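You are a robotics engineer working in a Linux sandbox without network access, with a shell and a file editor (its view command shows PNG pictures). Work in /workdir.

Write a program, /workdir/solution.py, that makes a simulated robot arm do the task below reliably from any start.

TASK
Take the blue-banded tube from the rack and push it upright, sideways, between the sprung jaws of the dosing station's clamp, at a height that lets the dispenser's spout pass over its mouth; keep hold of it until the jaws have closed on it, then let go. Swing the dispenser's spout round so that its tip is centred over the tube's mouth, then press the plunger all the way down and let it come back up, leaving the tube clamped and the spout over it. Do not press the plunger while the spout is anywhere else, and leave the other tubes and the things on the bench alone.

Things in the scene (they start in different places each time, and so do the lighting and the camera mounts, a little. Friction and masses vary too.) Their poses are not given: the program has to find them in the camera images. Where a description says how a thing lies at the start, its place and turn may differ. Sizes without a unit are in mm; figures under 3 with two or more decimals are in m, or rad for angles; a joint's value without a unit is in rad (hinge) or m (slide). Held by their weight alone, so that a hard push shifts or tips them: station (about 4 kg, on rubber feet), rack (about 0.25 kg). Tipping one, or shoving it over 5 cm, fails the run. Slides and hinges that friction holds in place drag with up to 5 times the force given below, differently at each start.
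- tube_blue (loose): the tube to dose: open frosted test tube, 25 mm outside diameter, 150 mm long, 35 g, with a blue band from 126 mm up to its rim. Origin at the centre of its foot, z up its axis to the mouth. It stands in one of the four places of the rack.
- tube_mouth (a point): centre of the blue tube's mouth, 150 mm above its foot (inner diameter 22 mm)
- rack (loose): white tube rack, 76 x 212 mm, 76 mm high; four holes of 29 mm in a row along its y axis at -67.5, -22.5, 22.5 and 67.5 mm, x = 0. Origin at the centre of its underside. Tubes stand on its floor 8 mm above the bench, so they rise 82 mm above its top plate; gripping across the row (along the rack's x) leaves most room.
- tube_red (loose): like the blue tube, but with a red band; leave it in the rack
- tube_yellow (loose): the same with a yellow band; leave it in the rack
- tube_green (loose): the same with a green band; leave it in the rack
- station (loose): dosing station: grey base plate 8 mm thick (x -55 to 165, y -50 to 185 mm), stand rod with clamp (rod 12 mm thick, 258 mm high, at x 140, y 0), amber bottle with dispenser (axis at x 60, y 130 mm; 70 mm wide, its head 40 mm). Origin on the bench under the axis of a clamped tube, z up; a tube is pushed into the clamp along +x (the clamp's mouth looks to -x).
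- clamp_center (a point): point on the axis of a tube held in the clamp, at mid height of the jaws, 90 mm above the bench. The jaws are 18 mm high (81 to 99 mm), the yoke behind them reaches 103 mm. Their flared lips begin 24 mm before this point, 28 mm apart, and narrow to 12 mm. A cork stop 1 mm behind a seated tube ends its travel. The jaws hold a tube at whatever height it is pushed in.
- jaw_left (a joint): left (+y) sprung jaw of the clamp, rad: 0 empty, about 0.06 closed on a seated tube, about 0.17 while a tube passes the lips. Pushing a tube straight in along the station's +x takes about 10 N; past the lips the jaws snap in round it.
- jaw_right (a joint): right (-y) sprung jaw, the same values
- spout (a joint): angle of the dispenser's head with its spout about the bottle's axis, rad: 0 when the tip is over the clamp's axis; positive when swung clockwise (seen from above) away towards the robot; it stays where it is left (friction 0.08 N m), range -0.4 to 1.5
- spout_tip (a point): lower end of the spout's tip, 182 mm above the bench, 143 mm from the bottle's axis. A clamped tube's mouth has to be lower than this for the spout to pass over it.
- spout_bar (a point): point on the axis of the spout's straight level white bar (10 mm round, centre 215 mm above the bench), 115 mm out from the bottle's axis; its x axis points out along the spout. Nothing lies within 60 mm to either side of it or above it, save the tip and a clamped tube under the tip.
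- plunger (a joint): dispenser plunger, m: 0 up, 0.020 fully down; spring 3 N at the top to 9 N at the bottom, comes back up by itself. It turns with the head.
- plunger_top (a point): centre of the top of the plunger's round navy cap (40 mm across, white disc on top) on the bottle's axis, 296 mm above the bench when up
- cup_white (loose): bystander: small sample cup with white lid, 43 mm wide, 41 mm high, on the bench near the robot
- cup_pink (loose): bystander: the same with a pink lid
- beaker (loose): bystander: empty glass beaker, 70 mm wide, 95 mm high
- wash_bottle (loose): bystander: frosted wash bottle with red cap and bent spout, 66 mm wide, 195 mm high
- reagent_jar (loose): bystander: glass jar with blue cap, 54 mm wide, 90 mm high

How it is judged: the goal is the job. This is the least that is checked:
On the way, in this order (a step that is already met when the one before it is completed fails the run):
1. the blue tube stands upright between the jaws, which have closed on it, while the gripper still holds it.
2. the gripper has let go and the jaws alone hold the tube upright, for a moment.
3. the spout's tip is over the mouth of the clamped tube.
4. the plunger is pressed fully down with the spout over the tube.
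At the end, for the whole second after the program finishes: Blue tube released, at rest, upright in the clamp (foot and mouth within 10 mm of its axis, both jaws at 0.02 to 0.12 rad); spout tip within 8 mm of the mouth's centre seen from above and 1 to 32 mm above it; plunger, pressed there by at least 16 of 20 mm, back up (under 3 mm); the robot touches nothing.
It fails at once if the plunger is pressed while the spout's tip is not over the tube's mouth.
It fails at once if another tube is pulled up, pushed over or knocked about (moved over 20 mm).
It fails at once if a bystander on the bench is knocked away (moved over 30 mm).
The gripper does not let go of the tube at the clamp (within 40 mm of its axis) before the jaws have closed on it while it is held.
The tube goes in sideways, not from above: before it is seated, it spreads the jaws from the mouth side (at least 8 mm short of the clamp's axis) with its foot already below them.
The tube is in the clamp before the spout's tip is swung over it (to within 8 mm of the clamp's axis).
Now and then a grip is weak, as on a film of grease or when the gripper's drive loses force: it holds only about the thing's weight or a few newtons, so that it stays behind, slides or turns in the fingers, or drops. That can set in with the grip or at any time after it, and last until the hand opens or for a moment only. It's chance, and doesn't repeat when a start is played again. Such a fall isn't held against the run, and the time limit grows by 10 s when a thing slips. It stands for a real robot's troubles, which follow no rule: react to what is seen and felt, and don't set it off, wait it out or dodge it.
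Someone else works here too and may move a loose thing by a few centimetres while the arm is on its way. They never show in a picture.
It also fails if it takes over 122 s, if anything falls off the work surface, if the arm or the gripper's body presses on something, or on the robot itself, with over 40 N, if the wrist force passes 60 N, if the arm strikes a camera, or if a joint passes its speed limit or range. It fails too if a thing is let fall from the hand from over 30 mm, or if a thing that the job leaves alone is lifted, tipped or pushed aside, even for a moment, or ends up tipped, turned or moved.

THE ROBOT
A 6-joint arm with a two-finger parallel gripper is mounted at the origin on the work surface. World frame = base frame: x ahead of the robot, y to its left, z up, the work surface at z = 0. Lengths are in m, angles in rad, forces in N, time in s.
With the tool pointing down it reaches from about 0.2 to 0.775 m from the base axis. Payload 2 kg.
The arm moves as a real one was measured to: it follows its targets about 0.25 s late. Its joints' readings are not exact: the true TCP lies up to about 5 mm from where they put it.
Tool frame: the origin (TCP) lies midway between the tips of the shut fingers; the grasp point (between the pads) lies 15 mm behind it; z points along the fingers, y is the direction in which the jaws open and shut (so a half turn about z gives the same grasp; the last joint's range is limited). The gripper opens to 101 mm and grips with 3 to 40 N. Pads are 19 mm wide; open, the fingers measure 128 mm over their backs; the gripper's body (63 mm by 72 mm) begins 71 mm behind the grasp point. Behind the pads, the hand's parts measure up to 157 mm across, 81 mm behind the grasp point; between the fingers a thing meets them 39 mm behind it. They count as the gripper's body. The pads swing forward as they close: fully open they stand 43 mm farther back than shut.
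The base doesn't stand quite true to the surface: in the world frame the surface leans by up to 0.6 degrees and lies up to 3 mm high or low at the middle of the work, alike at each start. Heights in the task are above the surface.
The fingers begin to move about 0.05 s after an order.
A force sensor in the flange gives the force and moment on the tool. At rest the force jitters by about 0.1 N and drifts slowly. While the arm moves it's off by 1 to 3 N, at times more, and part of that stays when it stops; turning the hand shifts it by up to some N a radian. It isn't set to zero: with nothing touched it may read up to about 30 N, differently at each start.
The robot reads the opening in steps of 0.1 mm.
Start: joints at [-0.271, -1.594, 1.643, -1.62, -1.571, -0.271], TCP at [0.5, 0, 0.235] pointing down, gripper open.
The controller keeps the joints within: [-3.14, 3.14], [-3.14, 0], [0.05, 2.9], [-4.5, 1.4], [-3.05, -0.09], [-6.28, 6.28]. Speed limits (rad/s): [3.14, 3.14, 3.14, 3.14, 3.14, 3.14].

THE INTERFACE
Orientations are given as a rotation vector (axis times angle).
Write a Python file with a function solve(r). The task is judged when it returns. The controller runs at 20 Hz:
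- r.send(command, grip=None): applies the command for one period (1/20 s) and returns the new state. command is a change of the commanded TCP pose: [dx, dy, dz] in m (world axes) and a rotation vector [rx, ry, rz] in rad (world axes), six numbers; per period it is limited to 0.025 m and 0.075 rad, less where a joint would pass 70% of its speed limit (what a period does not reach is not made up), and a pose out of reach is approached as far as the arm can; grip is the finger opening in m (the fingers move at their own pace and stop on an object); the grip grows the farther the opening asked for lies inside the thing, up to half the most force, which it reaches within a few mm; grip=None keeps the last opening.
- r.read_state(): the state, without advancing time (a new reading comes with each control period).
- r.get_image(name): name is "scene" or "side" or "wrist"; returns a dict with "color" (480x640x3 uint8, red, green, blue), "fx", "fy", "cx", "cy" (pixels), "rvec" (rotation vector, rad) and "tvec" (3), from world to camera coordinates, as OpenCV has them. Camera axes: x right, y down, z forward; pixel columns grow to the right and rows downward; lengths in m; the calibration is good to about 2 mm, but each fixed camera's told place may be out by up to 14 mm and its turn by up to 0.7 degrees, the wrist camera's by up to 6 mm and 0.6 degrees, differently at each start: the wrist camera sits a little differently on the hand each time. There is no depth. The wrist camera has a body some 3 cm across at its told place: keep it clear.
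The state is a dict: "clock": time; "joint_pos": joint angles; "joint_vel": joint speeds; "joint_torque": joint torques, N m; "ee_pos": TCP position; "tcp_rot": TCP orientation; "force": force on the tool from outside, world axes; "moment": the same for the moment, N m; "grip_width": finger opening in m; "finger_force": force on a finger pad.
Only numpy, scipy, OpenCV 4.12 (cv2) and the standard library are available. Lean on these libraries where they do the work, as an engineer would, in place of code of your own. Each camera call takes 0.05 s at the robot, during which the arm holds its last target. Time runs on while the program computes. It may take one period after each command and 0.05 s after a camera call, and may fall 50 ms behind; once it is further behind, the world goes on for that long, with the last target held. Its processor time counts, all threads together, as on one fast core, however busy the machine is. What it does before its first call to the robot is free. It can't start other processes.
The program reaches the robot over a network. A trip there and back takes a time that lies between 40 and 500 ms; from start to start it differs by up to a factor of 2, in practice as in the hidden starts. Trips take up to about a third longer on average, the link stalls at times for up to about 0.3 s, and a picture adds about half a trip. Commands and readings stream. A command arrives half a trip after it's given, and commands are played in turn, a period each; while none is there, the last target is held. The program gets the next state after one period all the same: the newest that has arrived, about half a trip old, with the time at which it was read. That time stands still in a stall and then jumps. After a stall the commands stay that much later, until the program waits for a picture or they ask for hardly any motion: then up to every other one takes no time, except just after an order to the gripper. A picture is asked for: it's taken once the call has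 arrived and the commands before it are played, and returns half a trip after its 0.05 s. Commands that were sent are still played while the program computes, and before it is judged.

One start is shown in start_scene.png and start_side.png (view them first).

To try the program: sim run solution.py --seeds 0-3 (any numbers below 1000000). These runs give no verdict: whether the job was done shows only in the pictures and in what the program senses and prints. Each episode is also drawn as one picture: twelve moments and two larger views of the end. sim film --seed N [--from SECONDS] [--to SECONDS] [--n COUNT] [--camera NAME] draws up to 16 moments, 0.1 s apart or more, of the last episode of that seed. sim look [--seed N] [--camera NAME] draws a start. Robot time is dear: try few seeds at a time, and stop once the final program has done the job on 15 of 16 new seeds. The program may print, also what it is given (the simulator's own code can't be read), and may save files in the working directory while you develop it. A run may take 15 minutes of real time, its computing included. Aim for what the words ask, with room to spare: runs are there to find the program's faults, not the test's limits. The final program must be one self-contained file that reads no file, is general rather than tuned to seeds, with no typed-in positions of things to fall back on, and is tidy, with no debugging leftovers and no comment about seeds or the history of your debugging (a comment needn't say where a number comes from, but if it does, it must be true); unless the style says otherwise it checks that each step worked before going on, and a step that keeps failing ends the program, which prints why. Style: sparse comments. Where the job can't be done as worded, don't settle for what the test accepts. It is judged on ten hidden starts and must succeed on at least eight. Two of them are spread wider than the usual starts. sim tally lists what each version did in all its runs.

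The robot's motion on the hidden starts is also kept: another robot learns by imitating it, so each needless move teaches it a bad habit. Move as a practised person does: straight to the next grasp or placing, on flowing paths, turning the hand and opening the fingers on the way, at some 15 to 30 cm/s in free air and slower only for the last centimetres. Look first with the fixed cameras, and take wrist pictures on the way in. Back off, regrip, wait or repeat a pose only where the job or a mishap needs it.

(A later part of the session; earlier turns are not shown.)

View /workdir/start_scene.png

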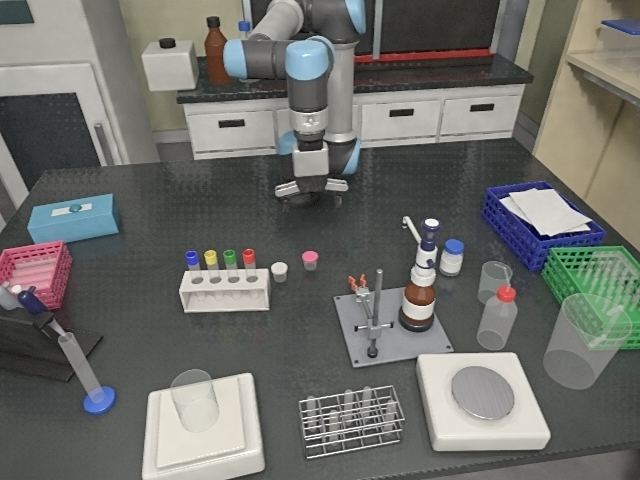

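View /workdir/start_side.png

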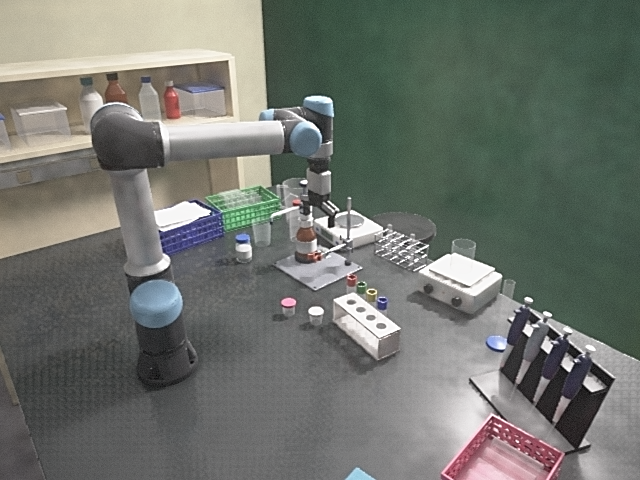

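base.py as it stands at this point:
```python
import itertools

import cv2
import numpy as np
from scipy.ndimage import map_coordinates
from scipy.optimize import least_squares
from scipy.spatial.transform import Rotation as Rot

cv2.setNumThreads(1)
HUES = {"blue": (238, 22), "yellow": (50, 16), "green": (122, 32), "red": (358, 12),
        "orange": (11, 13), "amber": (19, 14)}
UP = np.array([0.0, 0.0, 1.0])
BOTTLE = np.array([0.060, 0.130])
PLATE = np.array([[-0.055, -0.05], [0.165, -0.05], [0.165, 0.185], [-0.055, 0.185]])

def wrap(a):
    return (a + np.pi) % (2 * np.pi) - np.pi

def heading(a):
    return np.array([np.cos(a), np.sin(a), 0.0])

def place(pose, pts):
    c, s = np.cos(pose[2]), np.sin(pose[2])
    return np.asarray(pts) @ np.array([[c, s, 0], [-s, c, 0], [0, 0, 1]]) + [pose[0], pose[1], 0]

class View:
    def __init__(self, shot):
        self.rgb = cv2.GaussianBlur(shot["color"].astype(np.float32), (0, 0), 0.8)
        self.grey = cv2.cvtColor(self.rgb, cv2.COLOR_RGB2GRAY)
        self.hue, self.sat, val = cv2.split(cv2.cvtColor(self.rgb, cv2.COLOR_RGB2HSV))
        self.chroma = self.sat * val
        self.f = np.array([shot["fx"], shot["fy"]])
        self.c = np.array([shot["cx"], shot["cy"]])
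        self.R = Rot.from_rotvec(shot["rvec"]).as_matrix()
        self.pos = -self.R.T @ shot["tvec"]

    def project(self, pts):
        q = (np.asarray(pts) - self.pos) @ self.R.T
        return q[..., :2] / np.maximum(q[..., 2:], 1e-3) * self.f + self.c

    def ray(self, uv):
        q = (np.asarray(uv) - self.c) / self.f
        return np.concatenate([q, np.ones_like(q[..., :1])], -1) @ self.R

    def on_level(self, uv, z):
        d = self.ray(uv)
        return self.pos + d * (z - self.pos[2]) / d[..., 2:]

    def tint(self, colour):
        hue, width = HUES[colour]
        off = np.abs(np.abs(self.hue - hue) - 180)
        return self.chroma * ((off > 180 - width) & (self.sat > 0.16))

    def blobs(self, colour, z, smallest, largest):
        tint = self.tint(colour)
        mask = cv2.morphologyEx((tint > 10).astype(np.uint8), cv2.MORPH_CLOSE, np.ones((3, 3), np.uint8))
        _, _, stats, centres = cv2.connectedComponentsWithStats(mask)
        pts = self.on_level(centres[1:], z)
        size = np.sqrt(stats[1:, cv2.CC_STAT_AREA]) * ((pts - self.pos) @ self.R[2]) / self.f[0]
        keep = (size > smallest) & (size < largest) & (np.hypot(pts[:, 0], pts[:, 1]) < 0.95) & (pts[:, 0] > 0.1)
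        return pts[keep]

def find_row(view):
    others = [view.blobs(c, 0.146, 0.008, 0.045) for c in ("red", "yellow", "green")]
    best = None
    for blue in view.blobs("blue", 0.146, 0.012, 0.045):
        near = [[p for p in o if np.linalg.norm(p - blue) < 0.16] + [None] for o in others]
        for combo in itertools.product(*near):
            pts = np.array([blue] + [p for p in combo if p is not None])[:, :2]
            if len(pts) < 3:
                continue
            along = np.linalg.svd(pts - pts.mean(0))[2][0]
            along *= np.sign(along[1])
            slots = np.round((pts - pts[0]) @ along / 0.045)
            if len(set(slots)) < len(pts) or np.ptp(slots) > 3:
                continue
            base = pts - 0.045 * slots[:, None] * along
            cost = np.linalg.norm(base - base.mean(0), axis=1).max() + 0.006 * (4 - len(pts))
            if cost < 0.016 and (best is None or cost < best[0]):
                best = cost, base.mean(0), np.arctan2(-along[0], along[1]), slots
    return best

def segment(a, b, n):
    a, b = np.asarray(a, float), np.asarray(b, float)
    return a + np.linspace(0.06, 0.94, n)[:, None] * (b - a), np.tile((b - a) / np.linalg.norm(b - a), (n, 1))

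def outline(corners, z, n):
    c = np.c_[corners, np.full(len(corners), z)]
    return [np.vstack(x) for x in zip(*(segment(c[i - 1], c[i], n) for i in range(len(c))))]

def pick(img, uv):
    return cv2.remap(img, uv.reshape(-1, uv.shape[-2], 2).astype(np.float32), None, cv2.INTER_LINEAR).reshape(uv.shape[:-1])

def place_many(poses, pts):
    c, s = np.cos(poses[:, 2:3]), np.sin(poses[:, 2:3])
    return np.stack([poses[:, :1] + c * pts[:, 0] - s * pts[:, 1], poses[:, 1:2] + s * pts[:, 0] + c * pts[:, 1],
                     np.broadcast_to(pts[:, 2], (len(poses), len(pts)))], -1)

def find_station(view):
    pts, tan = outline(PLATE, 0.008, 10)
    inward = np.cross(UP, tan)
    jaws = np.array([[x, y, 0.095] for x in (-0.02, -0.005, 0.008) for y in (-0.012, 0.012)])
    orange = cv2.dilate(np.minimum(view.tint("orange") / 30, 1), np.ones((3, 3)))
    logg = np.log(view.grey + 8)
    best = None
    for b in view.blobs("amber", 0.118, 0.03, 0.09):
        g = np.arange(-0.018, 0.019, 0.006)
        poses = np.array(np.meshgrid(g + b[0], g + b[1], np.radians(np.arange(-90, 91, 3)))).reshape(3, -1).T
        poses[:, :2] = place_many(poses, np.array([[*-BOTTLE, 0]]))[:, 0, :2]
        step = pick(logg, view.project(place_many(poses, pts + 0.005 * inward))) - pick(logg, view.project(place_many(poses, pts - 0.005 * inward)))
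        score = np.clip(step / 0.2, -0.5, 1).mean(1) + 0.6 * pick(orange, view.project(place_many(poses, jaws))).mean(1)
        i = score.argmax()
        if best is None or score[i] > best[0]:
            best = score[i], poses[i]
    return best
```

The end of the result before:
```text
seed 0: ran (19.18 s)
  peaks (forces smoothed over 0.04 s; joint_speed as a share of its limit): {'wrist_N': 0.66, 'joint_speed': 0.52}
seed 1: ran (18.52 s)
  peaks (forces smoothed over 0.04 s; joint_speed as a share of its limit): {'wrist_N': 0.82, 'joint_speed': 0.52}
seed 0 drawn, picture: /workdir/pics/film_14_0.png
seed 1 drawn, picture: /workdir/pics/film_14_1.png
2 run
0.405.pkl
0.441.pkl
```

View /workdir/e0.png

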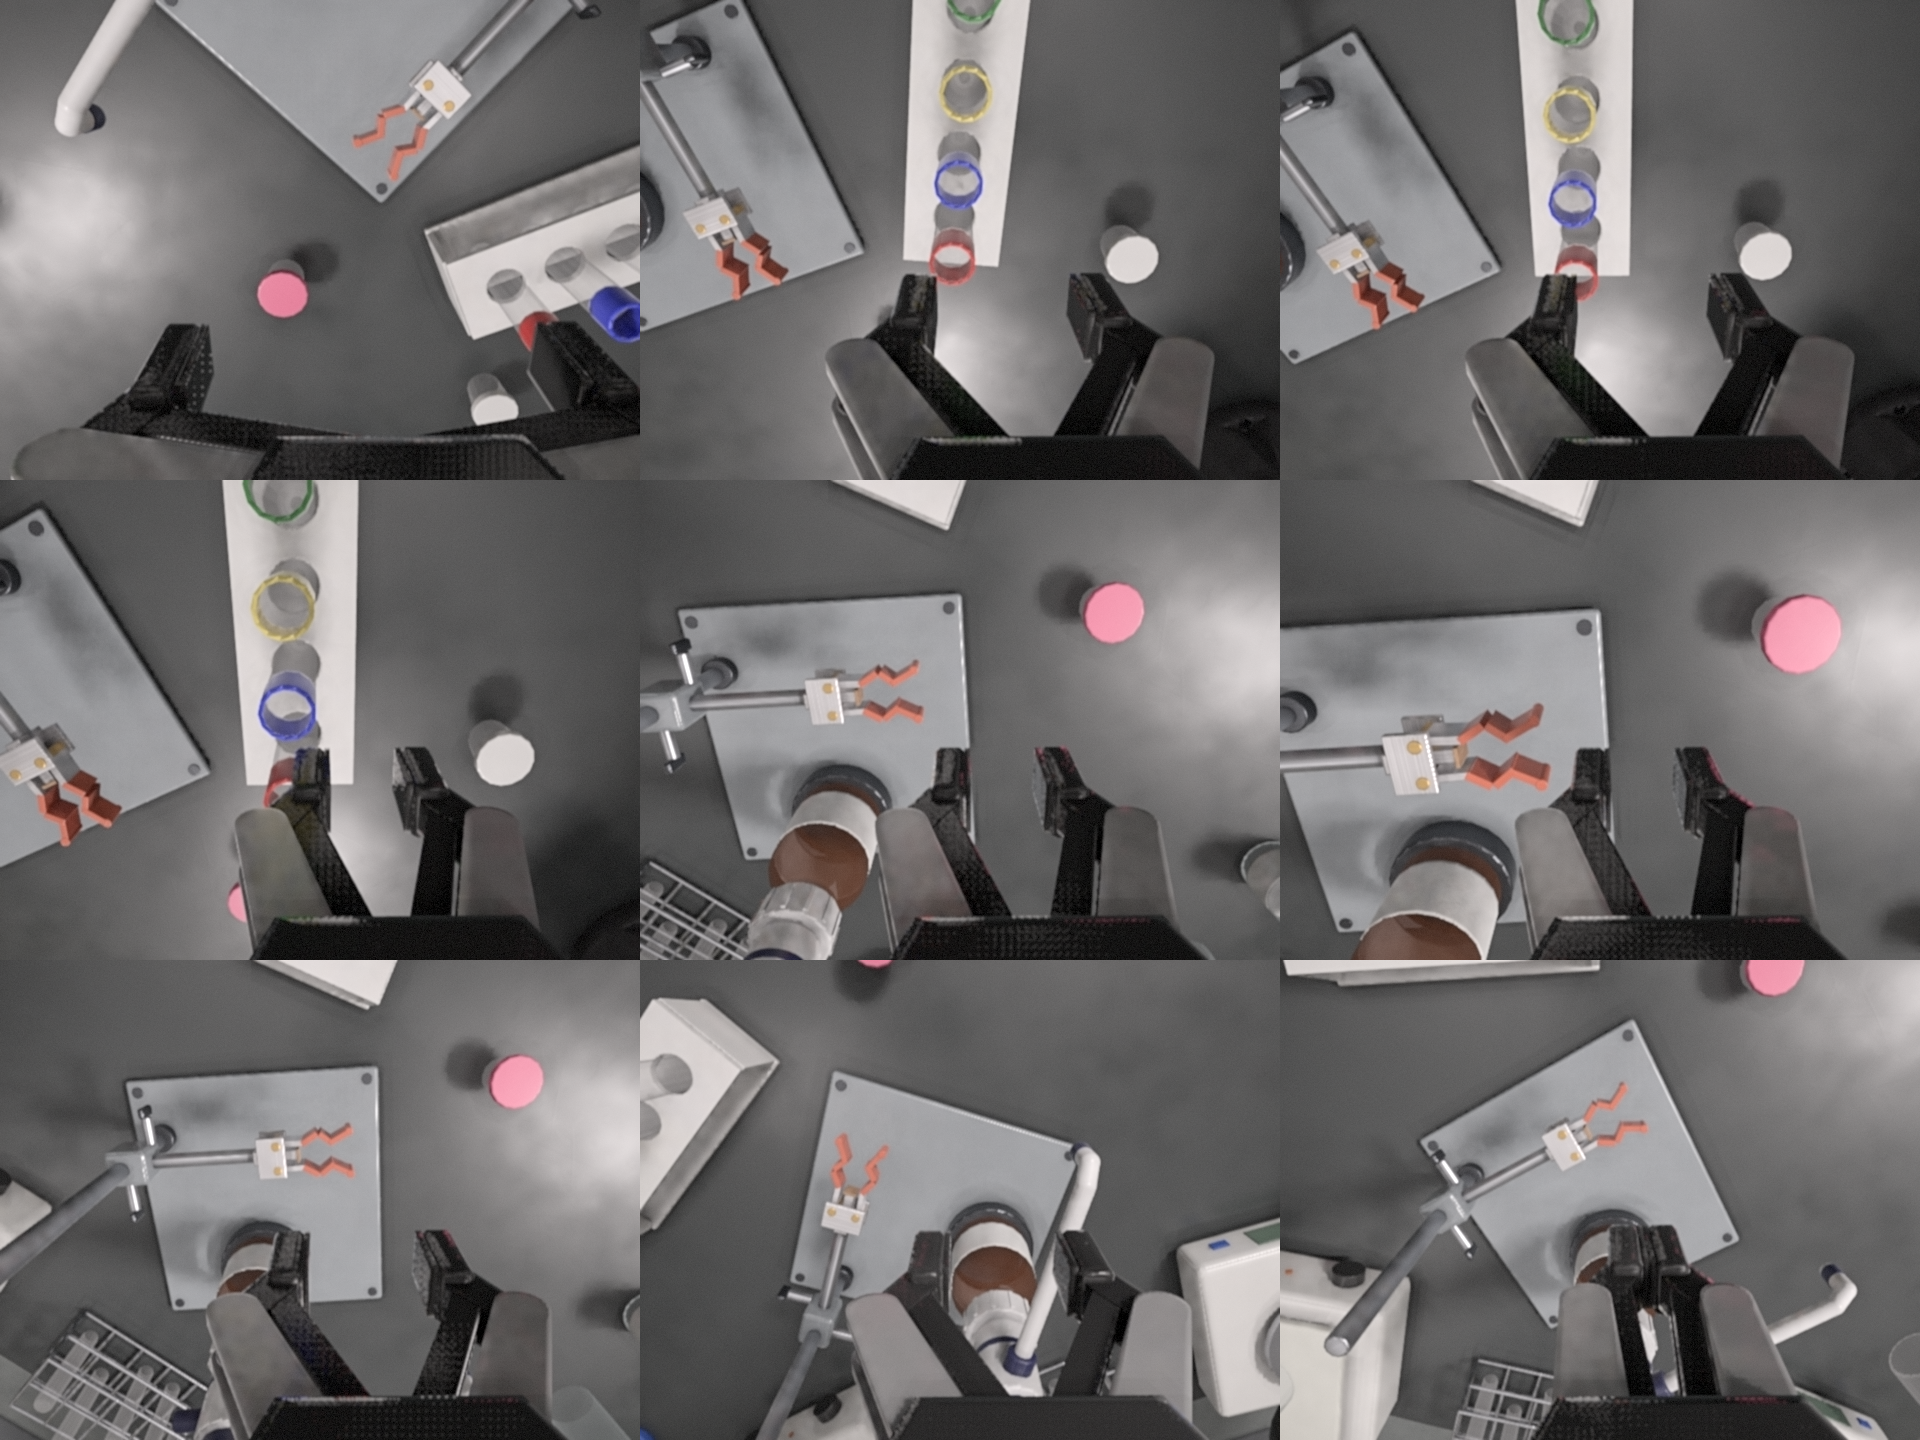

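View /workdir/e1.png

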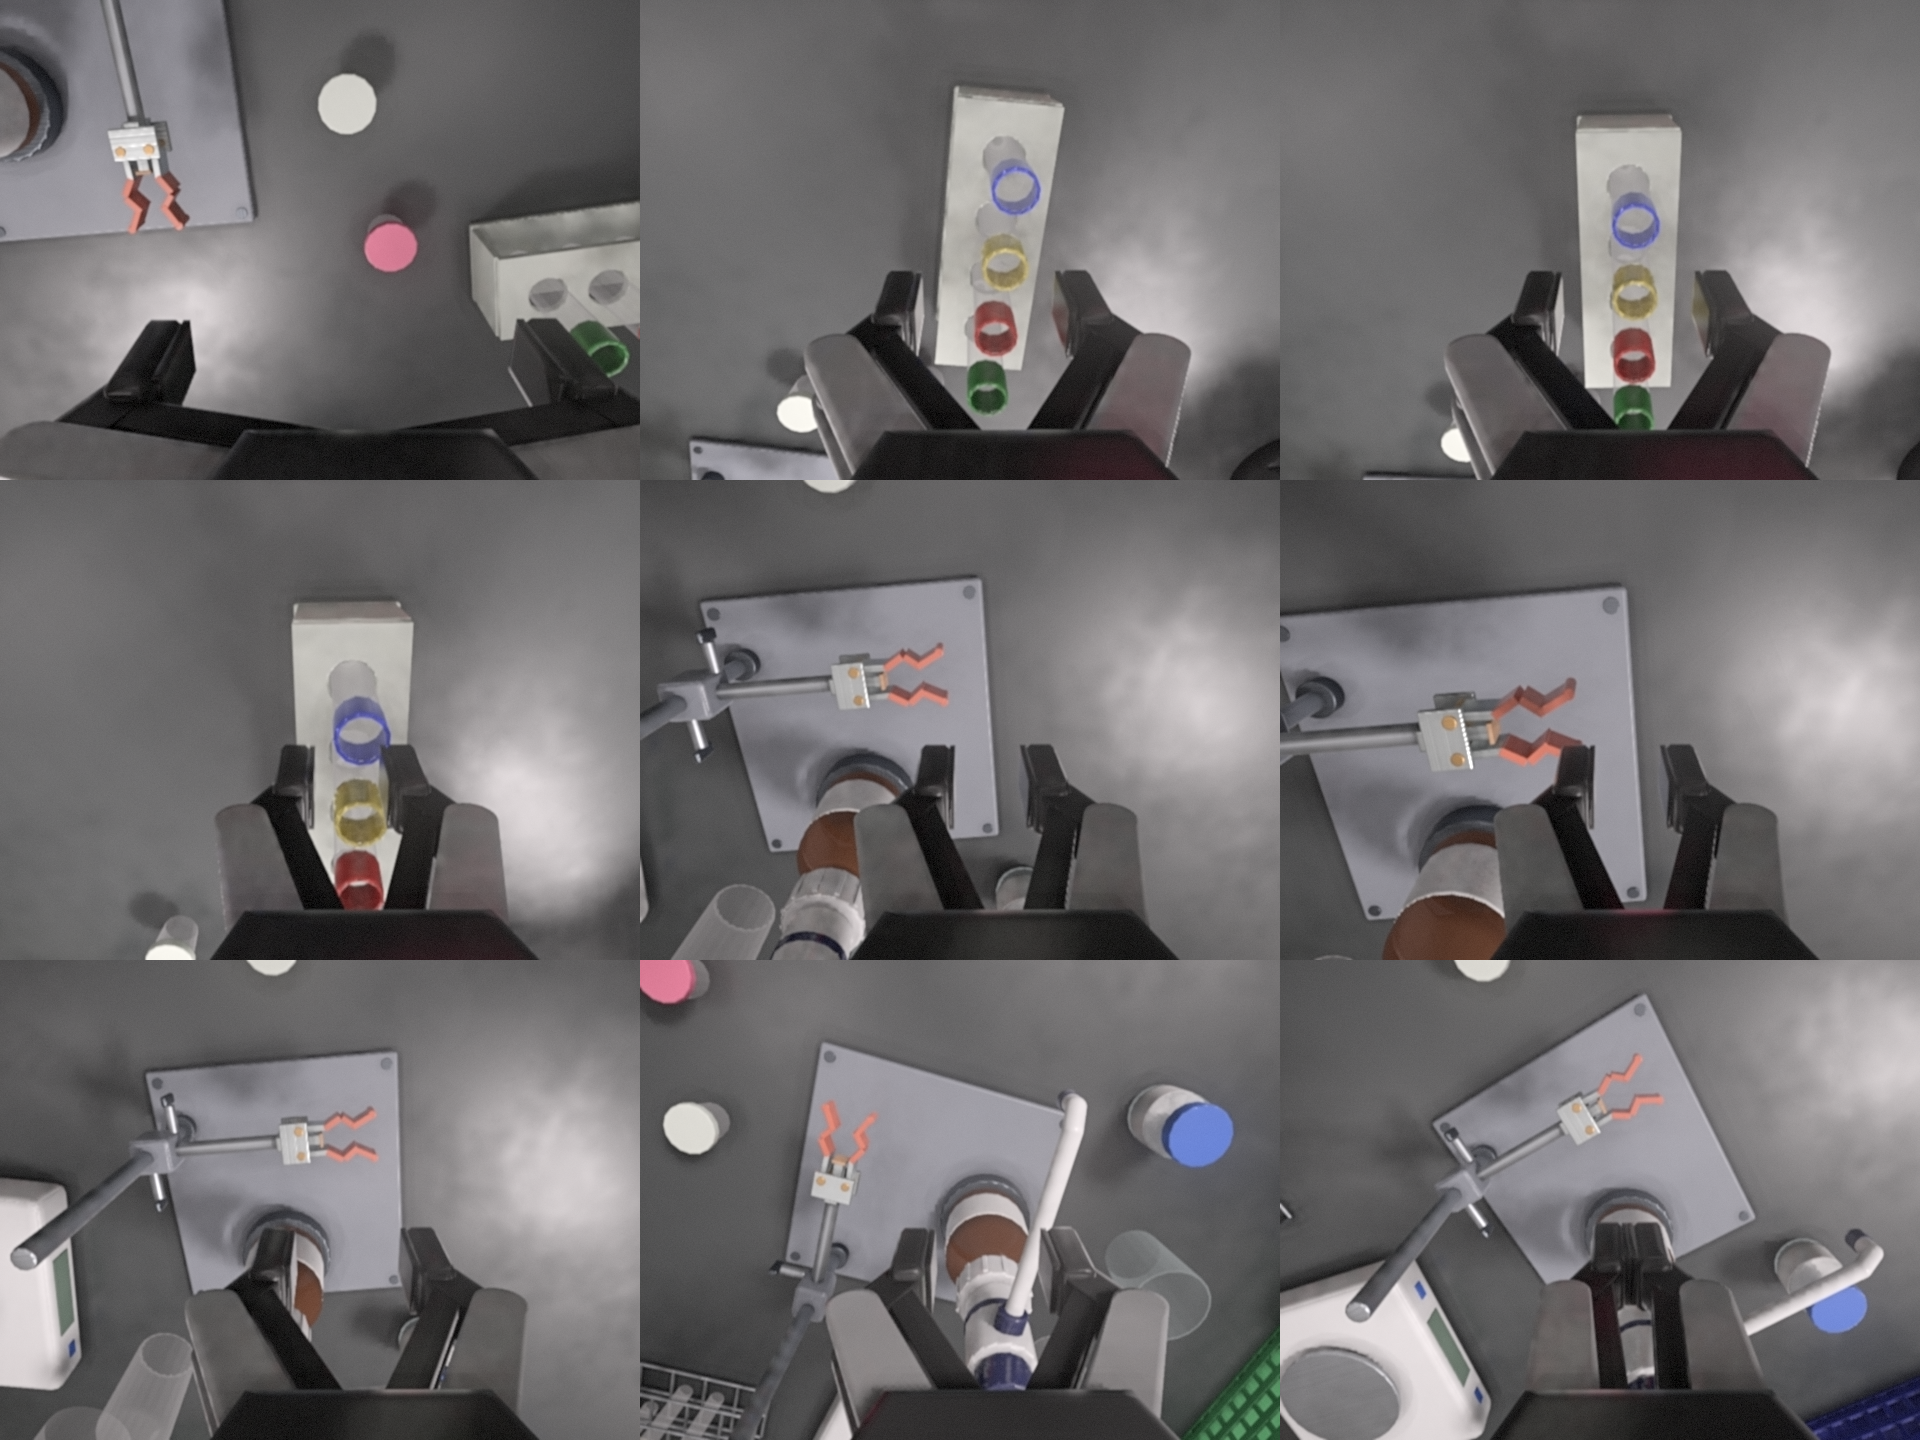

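```bash
cd /workdir; cat > t4.py <<'E'
import pickle,glob,cv2,numpy as np
from base import *
np.set_printoptions(precision=4,suppress=True,linewidth=150)
rows=[]
for i,f in enumerate(sorted(glob.glob('ex/*.pkl'))):
    pics,log,st,b=pickle.load(open(f,'rb'))
    W=[p for p in pics if p['name']=='wrist']
    for p in W:
        v=View(p);s=p['s'];Rt=Rot.from_rotvec(s['tcp_rot'])
        print(round(s['clock'],2),s['grip_width'],Rt.inv().apply(v.pos-s['ee_pos']),(Rt.inv()*Rot.from_matrix(v.R.T)).as_rotvec(),s['force'])
    if i==0:
      for s in log[:50]: print(round(s['clock'],3),s['ee_pos'],s['grip_width'],s['force'])
    for k in (0,2):
        im=W[k]['color'][240:480,:,::-1]
        im=(255*(im/255.)**0.5).astype(np.uint8)
        rows.append(cv2.resize(im,None,fx=3,fy=3,interpolation=cv2.INTER_CUBIC))
cv2.imwrite('z.png',np.vstack(rows[2:]));cv2.imwrite('z2.png',np.vstack(rows[:2]))
E
python3 t4.py
```

View /workdir/z.png

```text
1.49 0.100793 [ 0.0846 -0.0115 -0.174 ] [-0.2963 -0.2988  1.5496] [  6.4798  11.8075 -20.1077]
3.67 0.049973000000000004 [ 0.0773 -0.0264 -0.174 ] [-0.3035 -0.2858  1.482 ] [ 12.0107   6.8297 -20.3791]
4.75 0.049973000000000004 [ 0.0846 -0.0116 -0.1739] [-0.2964 -0.2988  1.5495] [ 12.6023   6.6528 -20.1314]
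6.32 0.025047 [ 0.0846 -0.0116 -0.1744] [-0.2964 -0.2988  1.5495] [ 12.7122   6.2861 -20.3298]
9.39 0.025047 [ 0.0852 -0.0122 -0.1741] [-0.2968 -0.298   1.5453] [  9.0047  -2.1516 -19.8574]
11.18 0.025047 [ 0.0846 -0.0116 -0.175 ] [-0.2963 -0.2987  1.5496] [  8.7656  -2.3188 -20.5022]
13.15 0.03993 [ 0.0846 -0.0112 -0.1728] [-0.2963 -0.2988  1.5496] [  9.6864  -2.2444 -20.4706]
15.32 0.03993 [ 0.0845 -0.0127 -0.1739] [-0.2971 -0.2974  1.5427] [ -0.1737  -2.7519 -19.953 ]
17.71 -0.0 [ 0.0846 -0.0114 -0.1739] [-0.2962 -0.2989  1.5505] [  5.5014  -3.9468 -21.0554]
1.55 [0.5   0.    0.235] 0.100793 [  6.5953  11.7896 -20.05  ]
1.6 [0.5   0.    0.235] 0.100793 [  6.4249  12.108  -20.2556]
1.625 [0.5   0.    0.235] 0.100793 [  6.4672  11.8147 -19.7813]
1.7 [0.5   0.    0.235] 0.100793 [  6.6306  11.8072 -20.1013]
1.733 [0.5   0.    0.235] 0.100793 [  6.4125  11.901  -20.1139]
1.792 [0.5   0.    0.235] 0.100793 [  6.5552  12.1042 -20.0798]
1.825 [ 0.5   -0.     0.235] 0.100793 [  6.6102  11.8944 -19.8723]
1.908 [0.5   0.    0.235] 0.099583 [  6.6542  11.9126 -20.1101]
1.933 [ 0.5   -0.     0.235] 0.098131 [  6.8259  12.0853 -19.949 ]
2.008 [ 0.4999 -0.0002  0.235 ] 0.092444 [  6.7249  12.364  -20.218 ]
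2.05 [ 0.4997 -0.0006  0.235 ] 0.088451 [  7.0499  12.4103 -20.6186]
2.092 [ 0.4993 -0.0012  0.235 ] 0.083853 [  6.4115  12.6125 -20.8947]
2.15 [ 0.4984 -0.0027  0.235 ] 0.076472 [  6.3542  13.3244 -20.9149]
2.208 [ 0.4971 -0.005   0.235 ] 0.068123 [  5.2491  13.1963 -20.164 ]
2.242 [ 0.4961 -0.0068  0.235 ] 0.06292 [  6.9801  12.5152 -20.028 ]
2.3 [ 0.4942 -0.0103  0.235 ] 0.053119 [  6.8246  13.581  -20.0304]
2.35 [ 0.4922 -0.0138  0.235 ] 0.050094 [  7.5734  12.1662 -20.961 ]
2.4 [ 0.49   -0.0178  0.235 ] 0.049973000000000004 [  7.545   12.8277 -20.9827]
2.433 [ 0.4883 -0.0209  0.235 ] 0.049973000000000004 [  7.7761  12.8348 -20.5322]
2.508 [ 0.484  -0.0286  0.2351] 0.049973000000000004 [  7.3773  11.5444 -20.682 ]
2.55 [ 0.4813 -0.0334  0.2351] 0.049973000000000004 [  8.5483  12.0647 -20.3895]
2.608 [ 0.4772 -0.0406  0.2351] 0.049973000000000004 [  8.7981  11.585  -20.4391]
2.658 [ 0.4735 -0.0472  0.2351] 0.049973000000000004 [  8.7147  11.9528 -20.2622]
2.7 [ 0.4703 -0.053   0.2351] 0.049973000000000004 [  9.1503  12.291  -21.3981]
2.75 [ 0.4663 -0.0601  0.2351] 0.049973000000000004 [  9.881   11.9566 -20.9094]
2.792 [ 0.4629 -0.0662  0.2351] 0.049973000000000004 [ 10.1541  11.4361 -20.6137]
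2.833 [ 0.4594 -0.0724  0.2351] 0.049973000000000004 [ 10.3989  11.6522 -20.6012]
2.908 [ 0.453  -0.0836  0.2351] 0.049973000000000004 [ 11.1693   9.6603 -20.5093]
2.95 [ 0.4495 -0.0899  0.2351] 0.049973000000000004 [ 10.9998  10.3131 -19.5794]
3.0 [ 0.4453 -0.0973  0.2351] 0.049973000000000004 [ 10.6808   8.3118 -20.1184]
3.058 [ 0.4403 -0.1059  0.2351] 0.049973000000000004 [ 12.0381   9.6146 -19.6851]
3.1 [ 0.437  -0.1118  0.2351] 0.049973000000000004 [ 12.2101   9.9684 -19.877 ]
3.725 [ 0.4067 -0.1636  0.235 ] 0.049973000000000004 [ 12.1378   6.3522 -20.7245]
3.783 [ 0.4063 -0.1643  0.235 ] 0.049973000000000004 [ 12.6084   6.0234 -20.2733]
3.833 [ 0.406  -0.1647  0.235 ] 0.049973000000000004 [ 12.685    6.007  -20.0834]
3.875 [ 0.4059 -0.165   0.235 ] 0.049973000000000004 [ 12.5992   6.1881 -20.2979]
3.925 [ 0.4057 -0.1652  0.235 ] 0.049973000000000004 [ 12.2796   6.5444 -20.3727]
3.983 [ 0.4056 -0.1653  0.235 ] 0.049973000000000004 [ 12.3339   6.559  -20.1057]
4.025 [ 0.4056 -0.1654  0.235 ] 0.049973000000000004 [ 12.3018   6.8955 -20.1694]
4.058 [ 0.4056 -0.1655  0.235 ] 0.049973000000000004 [ 12.3492   6.9633 -20.0406]
4.125 [ 0.4055 -0.1655  0.235 ] 0.049973000000000004 [ 12.4102   6.6978 -20.1716]
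4.167 [ 0.4055 -0.1656  0.235 ] 0.049973000000000004 [ 12.2597   6.8343 -20.2345]
4.808 [ 0.4055 -0.1656  0.235 ] 0.049973000000000004 [ 12.4168   6.6993 -20.3575]
4.85 [ 0.4055 -0.1656  0.235 ] 0.049973000000000004 [ 12.5823   6.627  -20.4447]
4.892 [ 0.4055 -0.1656  0.235 ] 0.049973000000000004 [ 12.6194   6.8655 -20.5561]
4.925 [ 0.4055 -0.1656  0.235 ] 0.049973000000000004 [ 12.4559   6.7147 -20.4593]
4.975 [ 0.4055 -0.1656  0.235 ] 0.049973000000000004 [ 12.5393   6.7413 -20.5827]
5.042 [ 0.4055 -0.1656  0.235 ] 0.049973000000000004 [ 12.3393   6.5368 -20.3445]
5.1 [ 0.4055 -0.1656  0.235 ] 0.049973000000000004 [ 12.5485   6.7462 -20.4556]
5.15 [ 0.4055 -0.1656  0.235 ] 0.049973000000000004 [ 12.4327   6.8624 -20.4144]
1.3 0.100793 [ 0.0846 -0.0115 -0.1739] [-0.2963 -0.2988  1.5496] [  1.6361 -11.8215  -5.0912]
3.44 0.049973000000000004 [ 0.0682 -0.0244 -0.174 ] [-0.3046 -0.284   1.4725] [ -4.955  -11.2231  -4.4127]
4.47 0.049973000000000004 [ 0.0846 -0.0116 -0.1739] [-0.2963 -0.2988  1.5495] [-5.2525 -9.5908 -5.8616]
5.97 0.025047 [ 0.0846 -0.0116 -0.1743] [-0.2964 -0.2988  1.5495] [ -5.7789 -10.7625  -4.4486]
9.01 0.025047 [ 0.0861 -0.0117 -0.1741] [-0.2964 -0.2987  1.5489] [ -5.7903 -10.658   -5.1943]
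10.7 0.025047 [ 0.0846 -0.0116 -0.1748] [-0.2964 -0.2987  1.5496] [ -5.1808 -10.1122  -4.7187]
12.62 0.03993 [ 0.0847 -0.0112 -0.173 ] [-0.2962 -0.2988  1.5495] [-5.6501 -9.8862 -4.5628]
14.75 0.03993 [ 0.0845 -0.0126 -0.174 ] [-0.2971 -0.2975  1.5429] [-5.096  -4.6556 -5.1529]
17.07 -0.0 [ 0.0846 -0.0114 -0.174 ] [-0.2962 -0.2989  1.5504] [-7.205  -8.0279 -5.1065]
```

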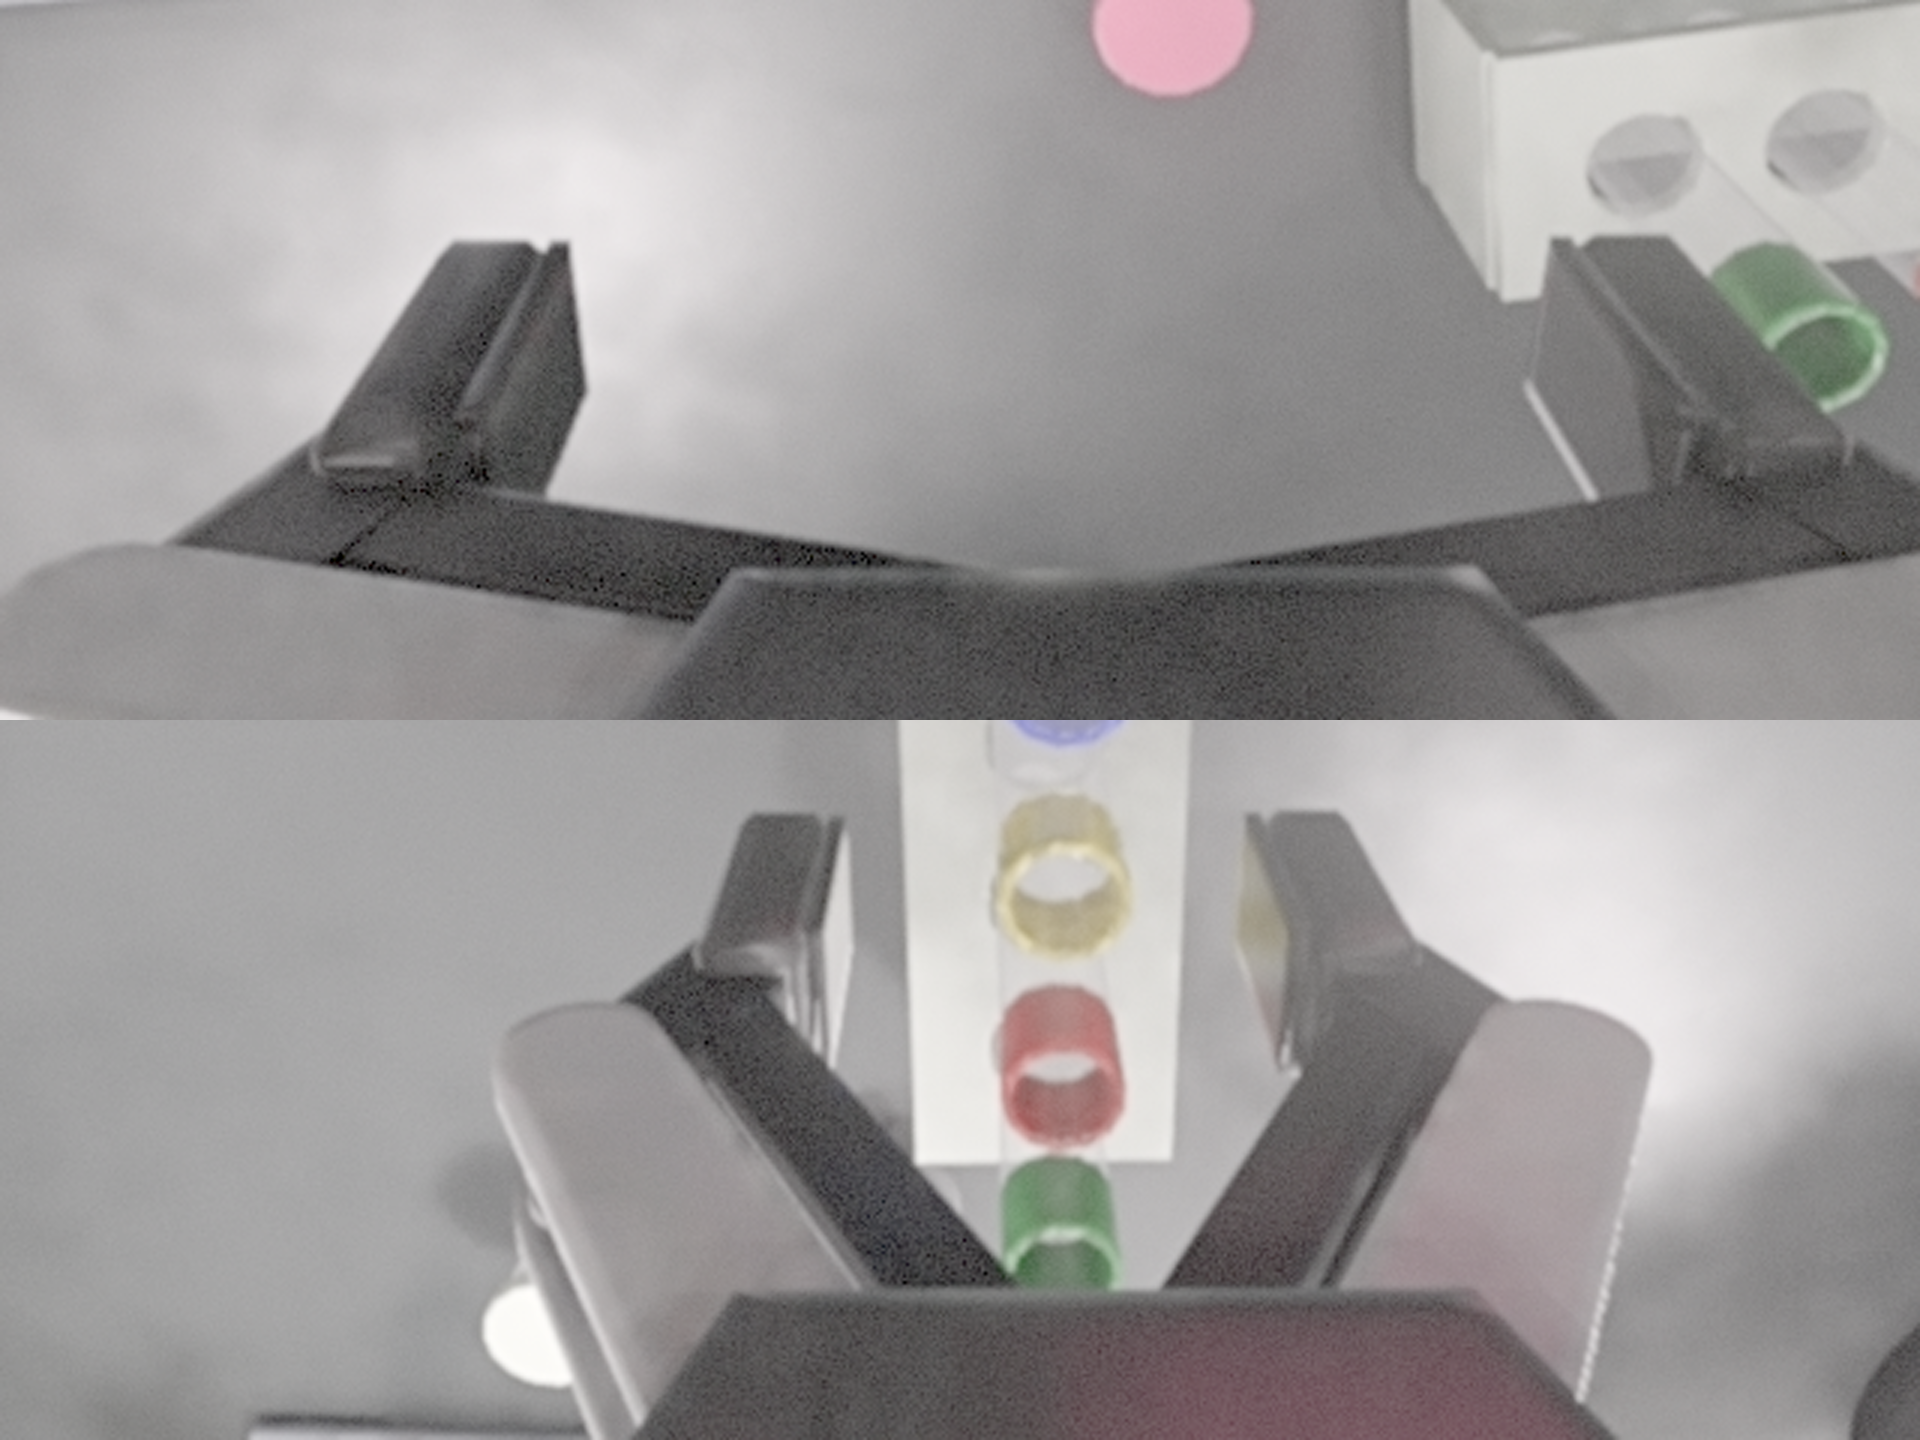

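```bash
cd /workdir; cat >> base.py <<'E'

def normals(a, b):
    t = b - a
    return t[:, ::-1] * [1, -1] / np.maximum(np.linalg.norm(t, axis=1, keepdims=True), 1e-9)

def find_edges(img, a, n, reach, floor):
    """Offset along each normal to the best rising edge, and its weight."""
    s = np.arange(-reach - 2, reach + 2.1, 0.5)
    prof = pick(img, a[:, None] + s[:, None] * n[:, None])
    g = np.nan_to_num(prof[:, 4:] - prof[:, :-4])
    s = s[2:-2]
    peak = (g[:, 1:-1] >= g[:, :-2]) & (g[:, 1:-1] > g[:, 2:])
    merit = peak * np.minimum(g[:, 1:-1], 5 * floor) ** 1 * (1 - 0.6 * (s[1:-1] / (reach + 1)) ** 2)
    i, k = np.arange(len(a)), merit.argmax(1) + 1
    lo, mid, hi = g[i, k - 1], g[i, k], g[i, k + 1]
    off = s[k] + 0.25 * (hi - lo) / np.maximum(2 * mid - lo - hi, 1e-6)
    w = np.clip(mid / floor - 1, 0, 1) * peak[i, k - 1]
    return np.where(w > 0, off, 0), w

def fit_edges(model, start, sigma, reaches, prior=None):
    x, sigma = np.array(start, float), np.array(sigma, float)
    prior = x.copy() if prior is None else prior
    for reach in reaches:
        parts = model(x)
        n = [normals(a, b) for _, _, a, b in parts]
        off, w = map(np.concatenate, zip(*(find_edges(img, a, m, reach, floor) for (img, floor, a, _), m in zip(parts, n))))
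        n = np.vstack(n)
        a = np.vstack([p[2] for p in parts])
        J = np.array([((np.vstack([p[2] for p in model(x + d)]) - a) * n).sum(1) for d in np.diag(sigma * 1e-3)]).T * 1e3
        step = np.zeros(len(x))
        for _ in range(6):
            k = w / (1 + ((off - J @ step) / max(0.7, reach / 4)) ** 2) 
            step = np.linalg.solve(J.T @ (k[:, None] * J) + np.eye(len(x)), J.T @ (k * off) + (prior - x) / sigma)
        x += step * sigma
    return x, (w > 0.3) & (np.abs(off - J @ step) < 1.5)
E
sed -i 's/None, cv2.INTER_LINEAR)/None, cv2.INTER_LINEAR, borderValue=np.nan)/; s/score = np.clip(step \/ 0.2/score = np.clip(np.nan_to_num(step) \/ 0.2/; s/0.6 \* pick(orange, view.project(place_many(poses, jaws))).mean(1)/0.6 * np.nan_to_num(pick(orange, view.project(place_many(poses, jaws)))).mean(1)/' base.py
cat > t5.py <<'E'
import pickle,glob,cv2,numpy as np
from base import *
np.set_printoptions(precision=4,suppress=True,linewidth=150)
out=[]
def rect(v,p,x,z,box,sc):
    xs=np.arange(box[0],box[1],1/sc)/1000;ys=np.arange(box[3],box[2],-1/sc)/1000
    X,Y=np.meshgrid(xs,ys);P=place(x,np.stack([X,Y,X*0+z+x[3]],-1))
    im=cv2.remap(p['color'][...,::-1].copy(),v.project(P).astype(np.float32),None,cv2.INTER_CUBIC)
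    for g in range(-200,200,10):
        u=int((g-box[0])*sc);cv2.line(im,(u,0),(u,2000),(0,255,0) if g else (255,0,0),1)
        u=int((box[3]-g)*sc);cv2.line(im,(0,u),(2000,u),(0,255,0) if g else (255,0,0),1)
    return im
for i,f in enumerate(sorted(glob.glob('ex/*.pkl'))):
    pics,log,st,b=pickle.load(open(f,'rb'))
    W=[p for p in pics if p['name']=='wrist']
    pts,tan=outline(PLATE,0.008,25)
    for k,p in enumerate(W):
        if k<4 and not(i==0):continue
        v=View(p);lg=np.log(v.grey+8)
        def model(x):
            o=UP*x[3]
            return [(lg,0.05,v.project(place(x,pts)+o),v.project(place(x,pts+1e-3*tan)+o))]
        x,ok=fit_edges(model,np.r_[st,0],[.02,.02,.1,.005],[30,25,15,8,4,3,3])
        print(i,k,x,ok.reshape(4,-1).sum(1))
        if k in(4,5,6): out.append(rect(v,p,x,0.099,(-35,60,-30,30),10))
cv2.imwrite('z.png',np.hstack([np.vstack(out[:3]),np.vstack(out[3:])]))
E
python3 t5.py
```

View /workdir/z.png

```text
0 0 [ 0.5375 -0.0351 -0.7284 -0.0002] [25 25  0  0]
0 1 [ 0.5393 -0.0244 -0.7251 -0.0115] [25 25  0  0]
0 2 [ 0.5393 -0.0349 -0.7244  0.01  ] [25 25  7  0]
0 3 [ 0.5388 -0.0353 -0.723   0.0094] [21 25  3  0]
0 4 [ 0.5423 -0.0334 -0.7255  0.0117] [21 25 19  4]
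0 5 [ 0.5413 -0.0333 -0.726   0.0116] [14 23 15 10]
0 6 [ 0.5431 -0.0343 -0.7252  0.0097] [25 25 22 12]
0 7 [ 0.5428 -0.0354 -0.7281  0.0071] [25 25  2 15]
0 8 [ 0.5435 -0.0349 -0.7265  0.0095] [25 25 21 10]
1 4 [0.5055 0.1266 0.0843 0.0062] [25 25 17  8]
1 5 [0.5051 0.1259 0.0849 0.0066] [25 25 19  8]
1 6 [0.5057 0.1269 0.0828 0.0048] [20 25 22 11]
1 7 [0.5009 0.1272 0.0823 0.0248] [23 25  0  9]
1 8 [0.5061 0.1247 0.0836 0.0047] [25 25 19 13]
```

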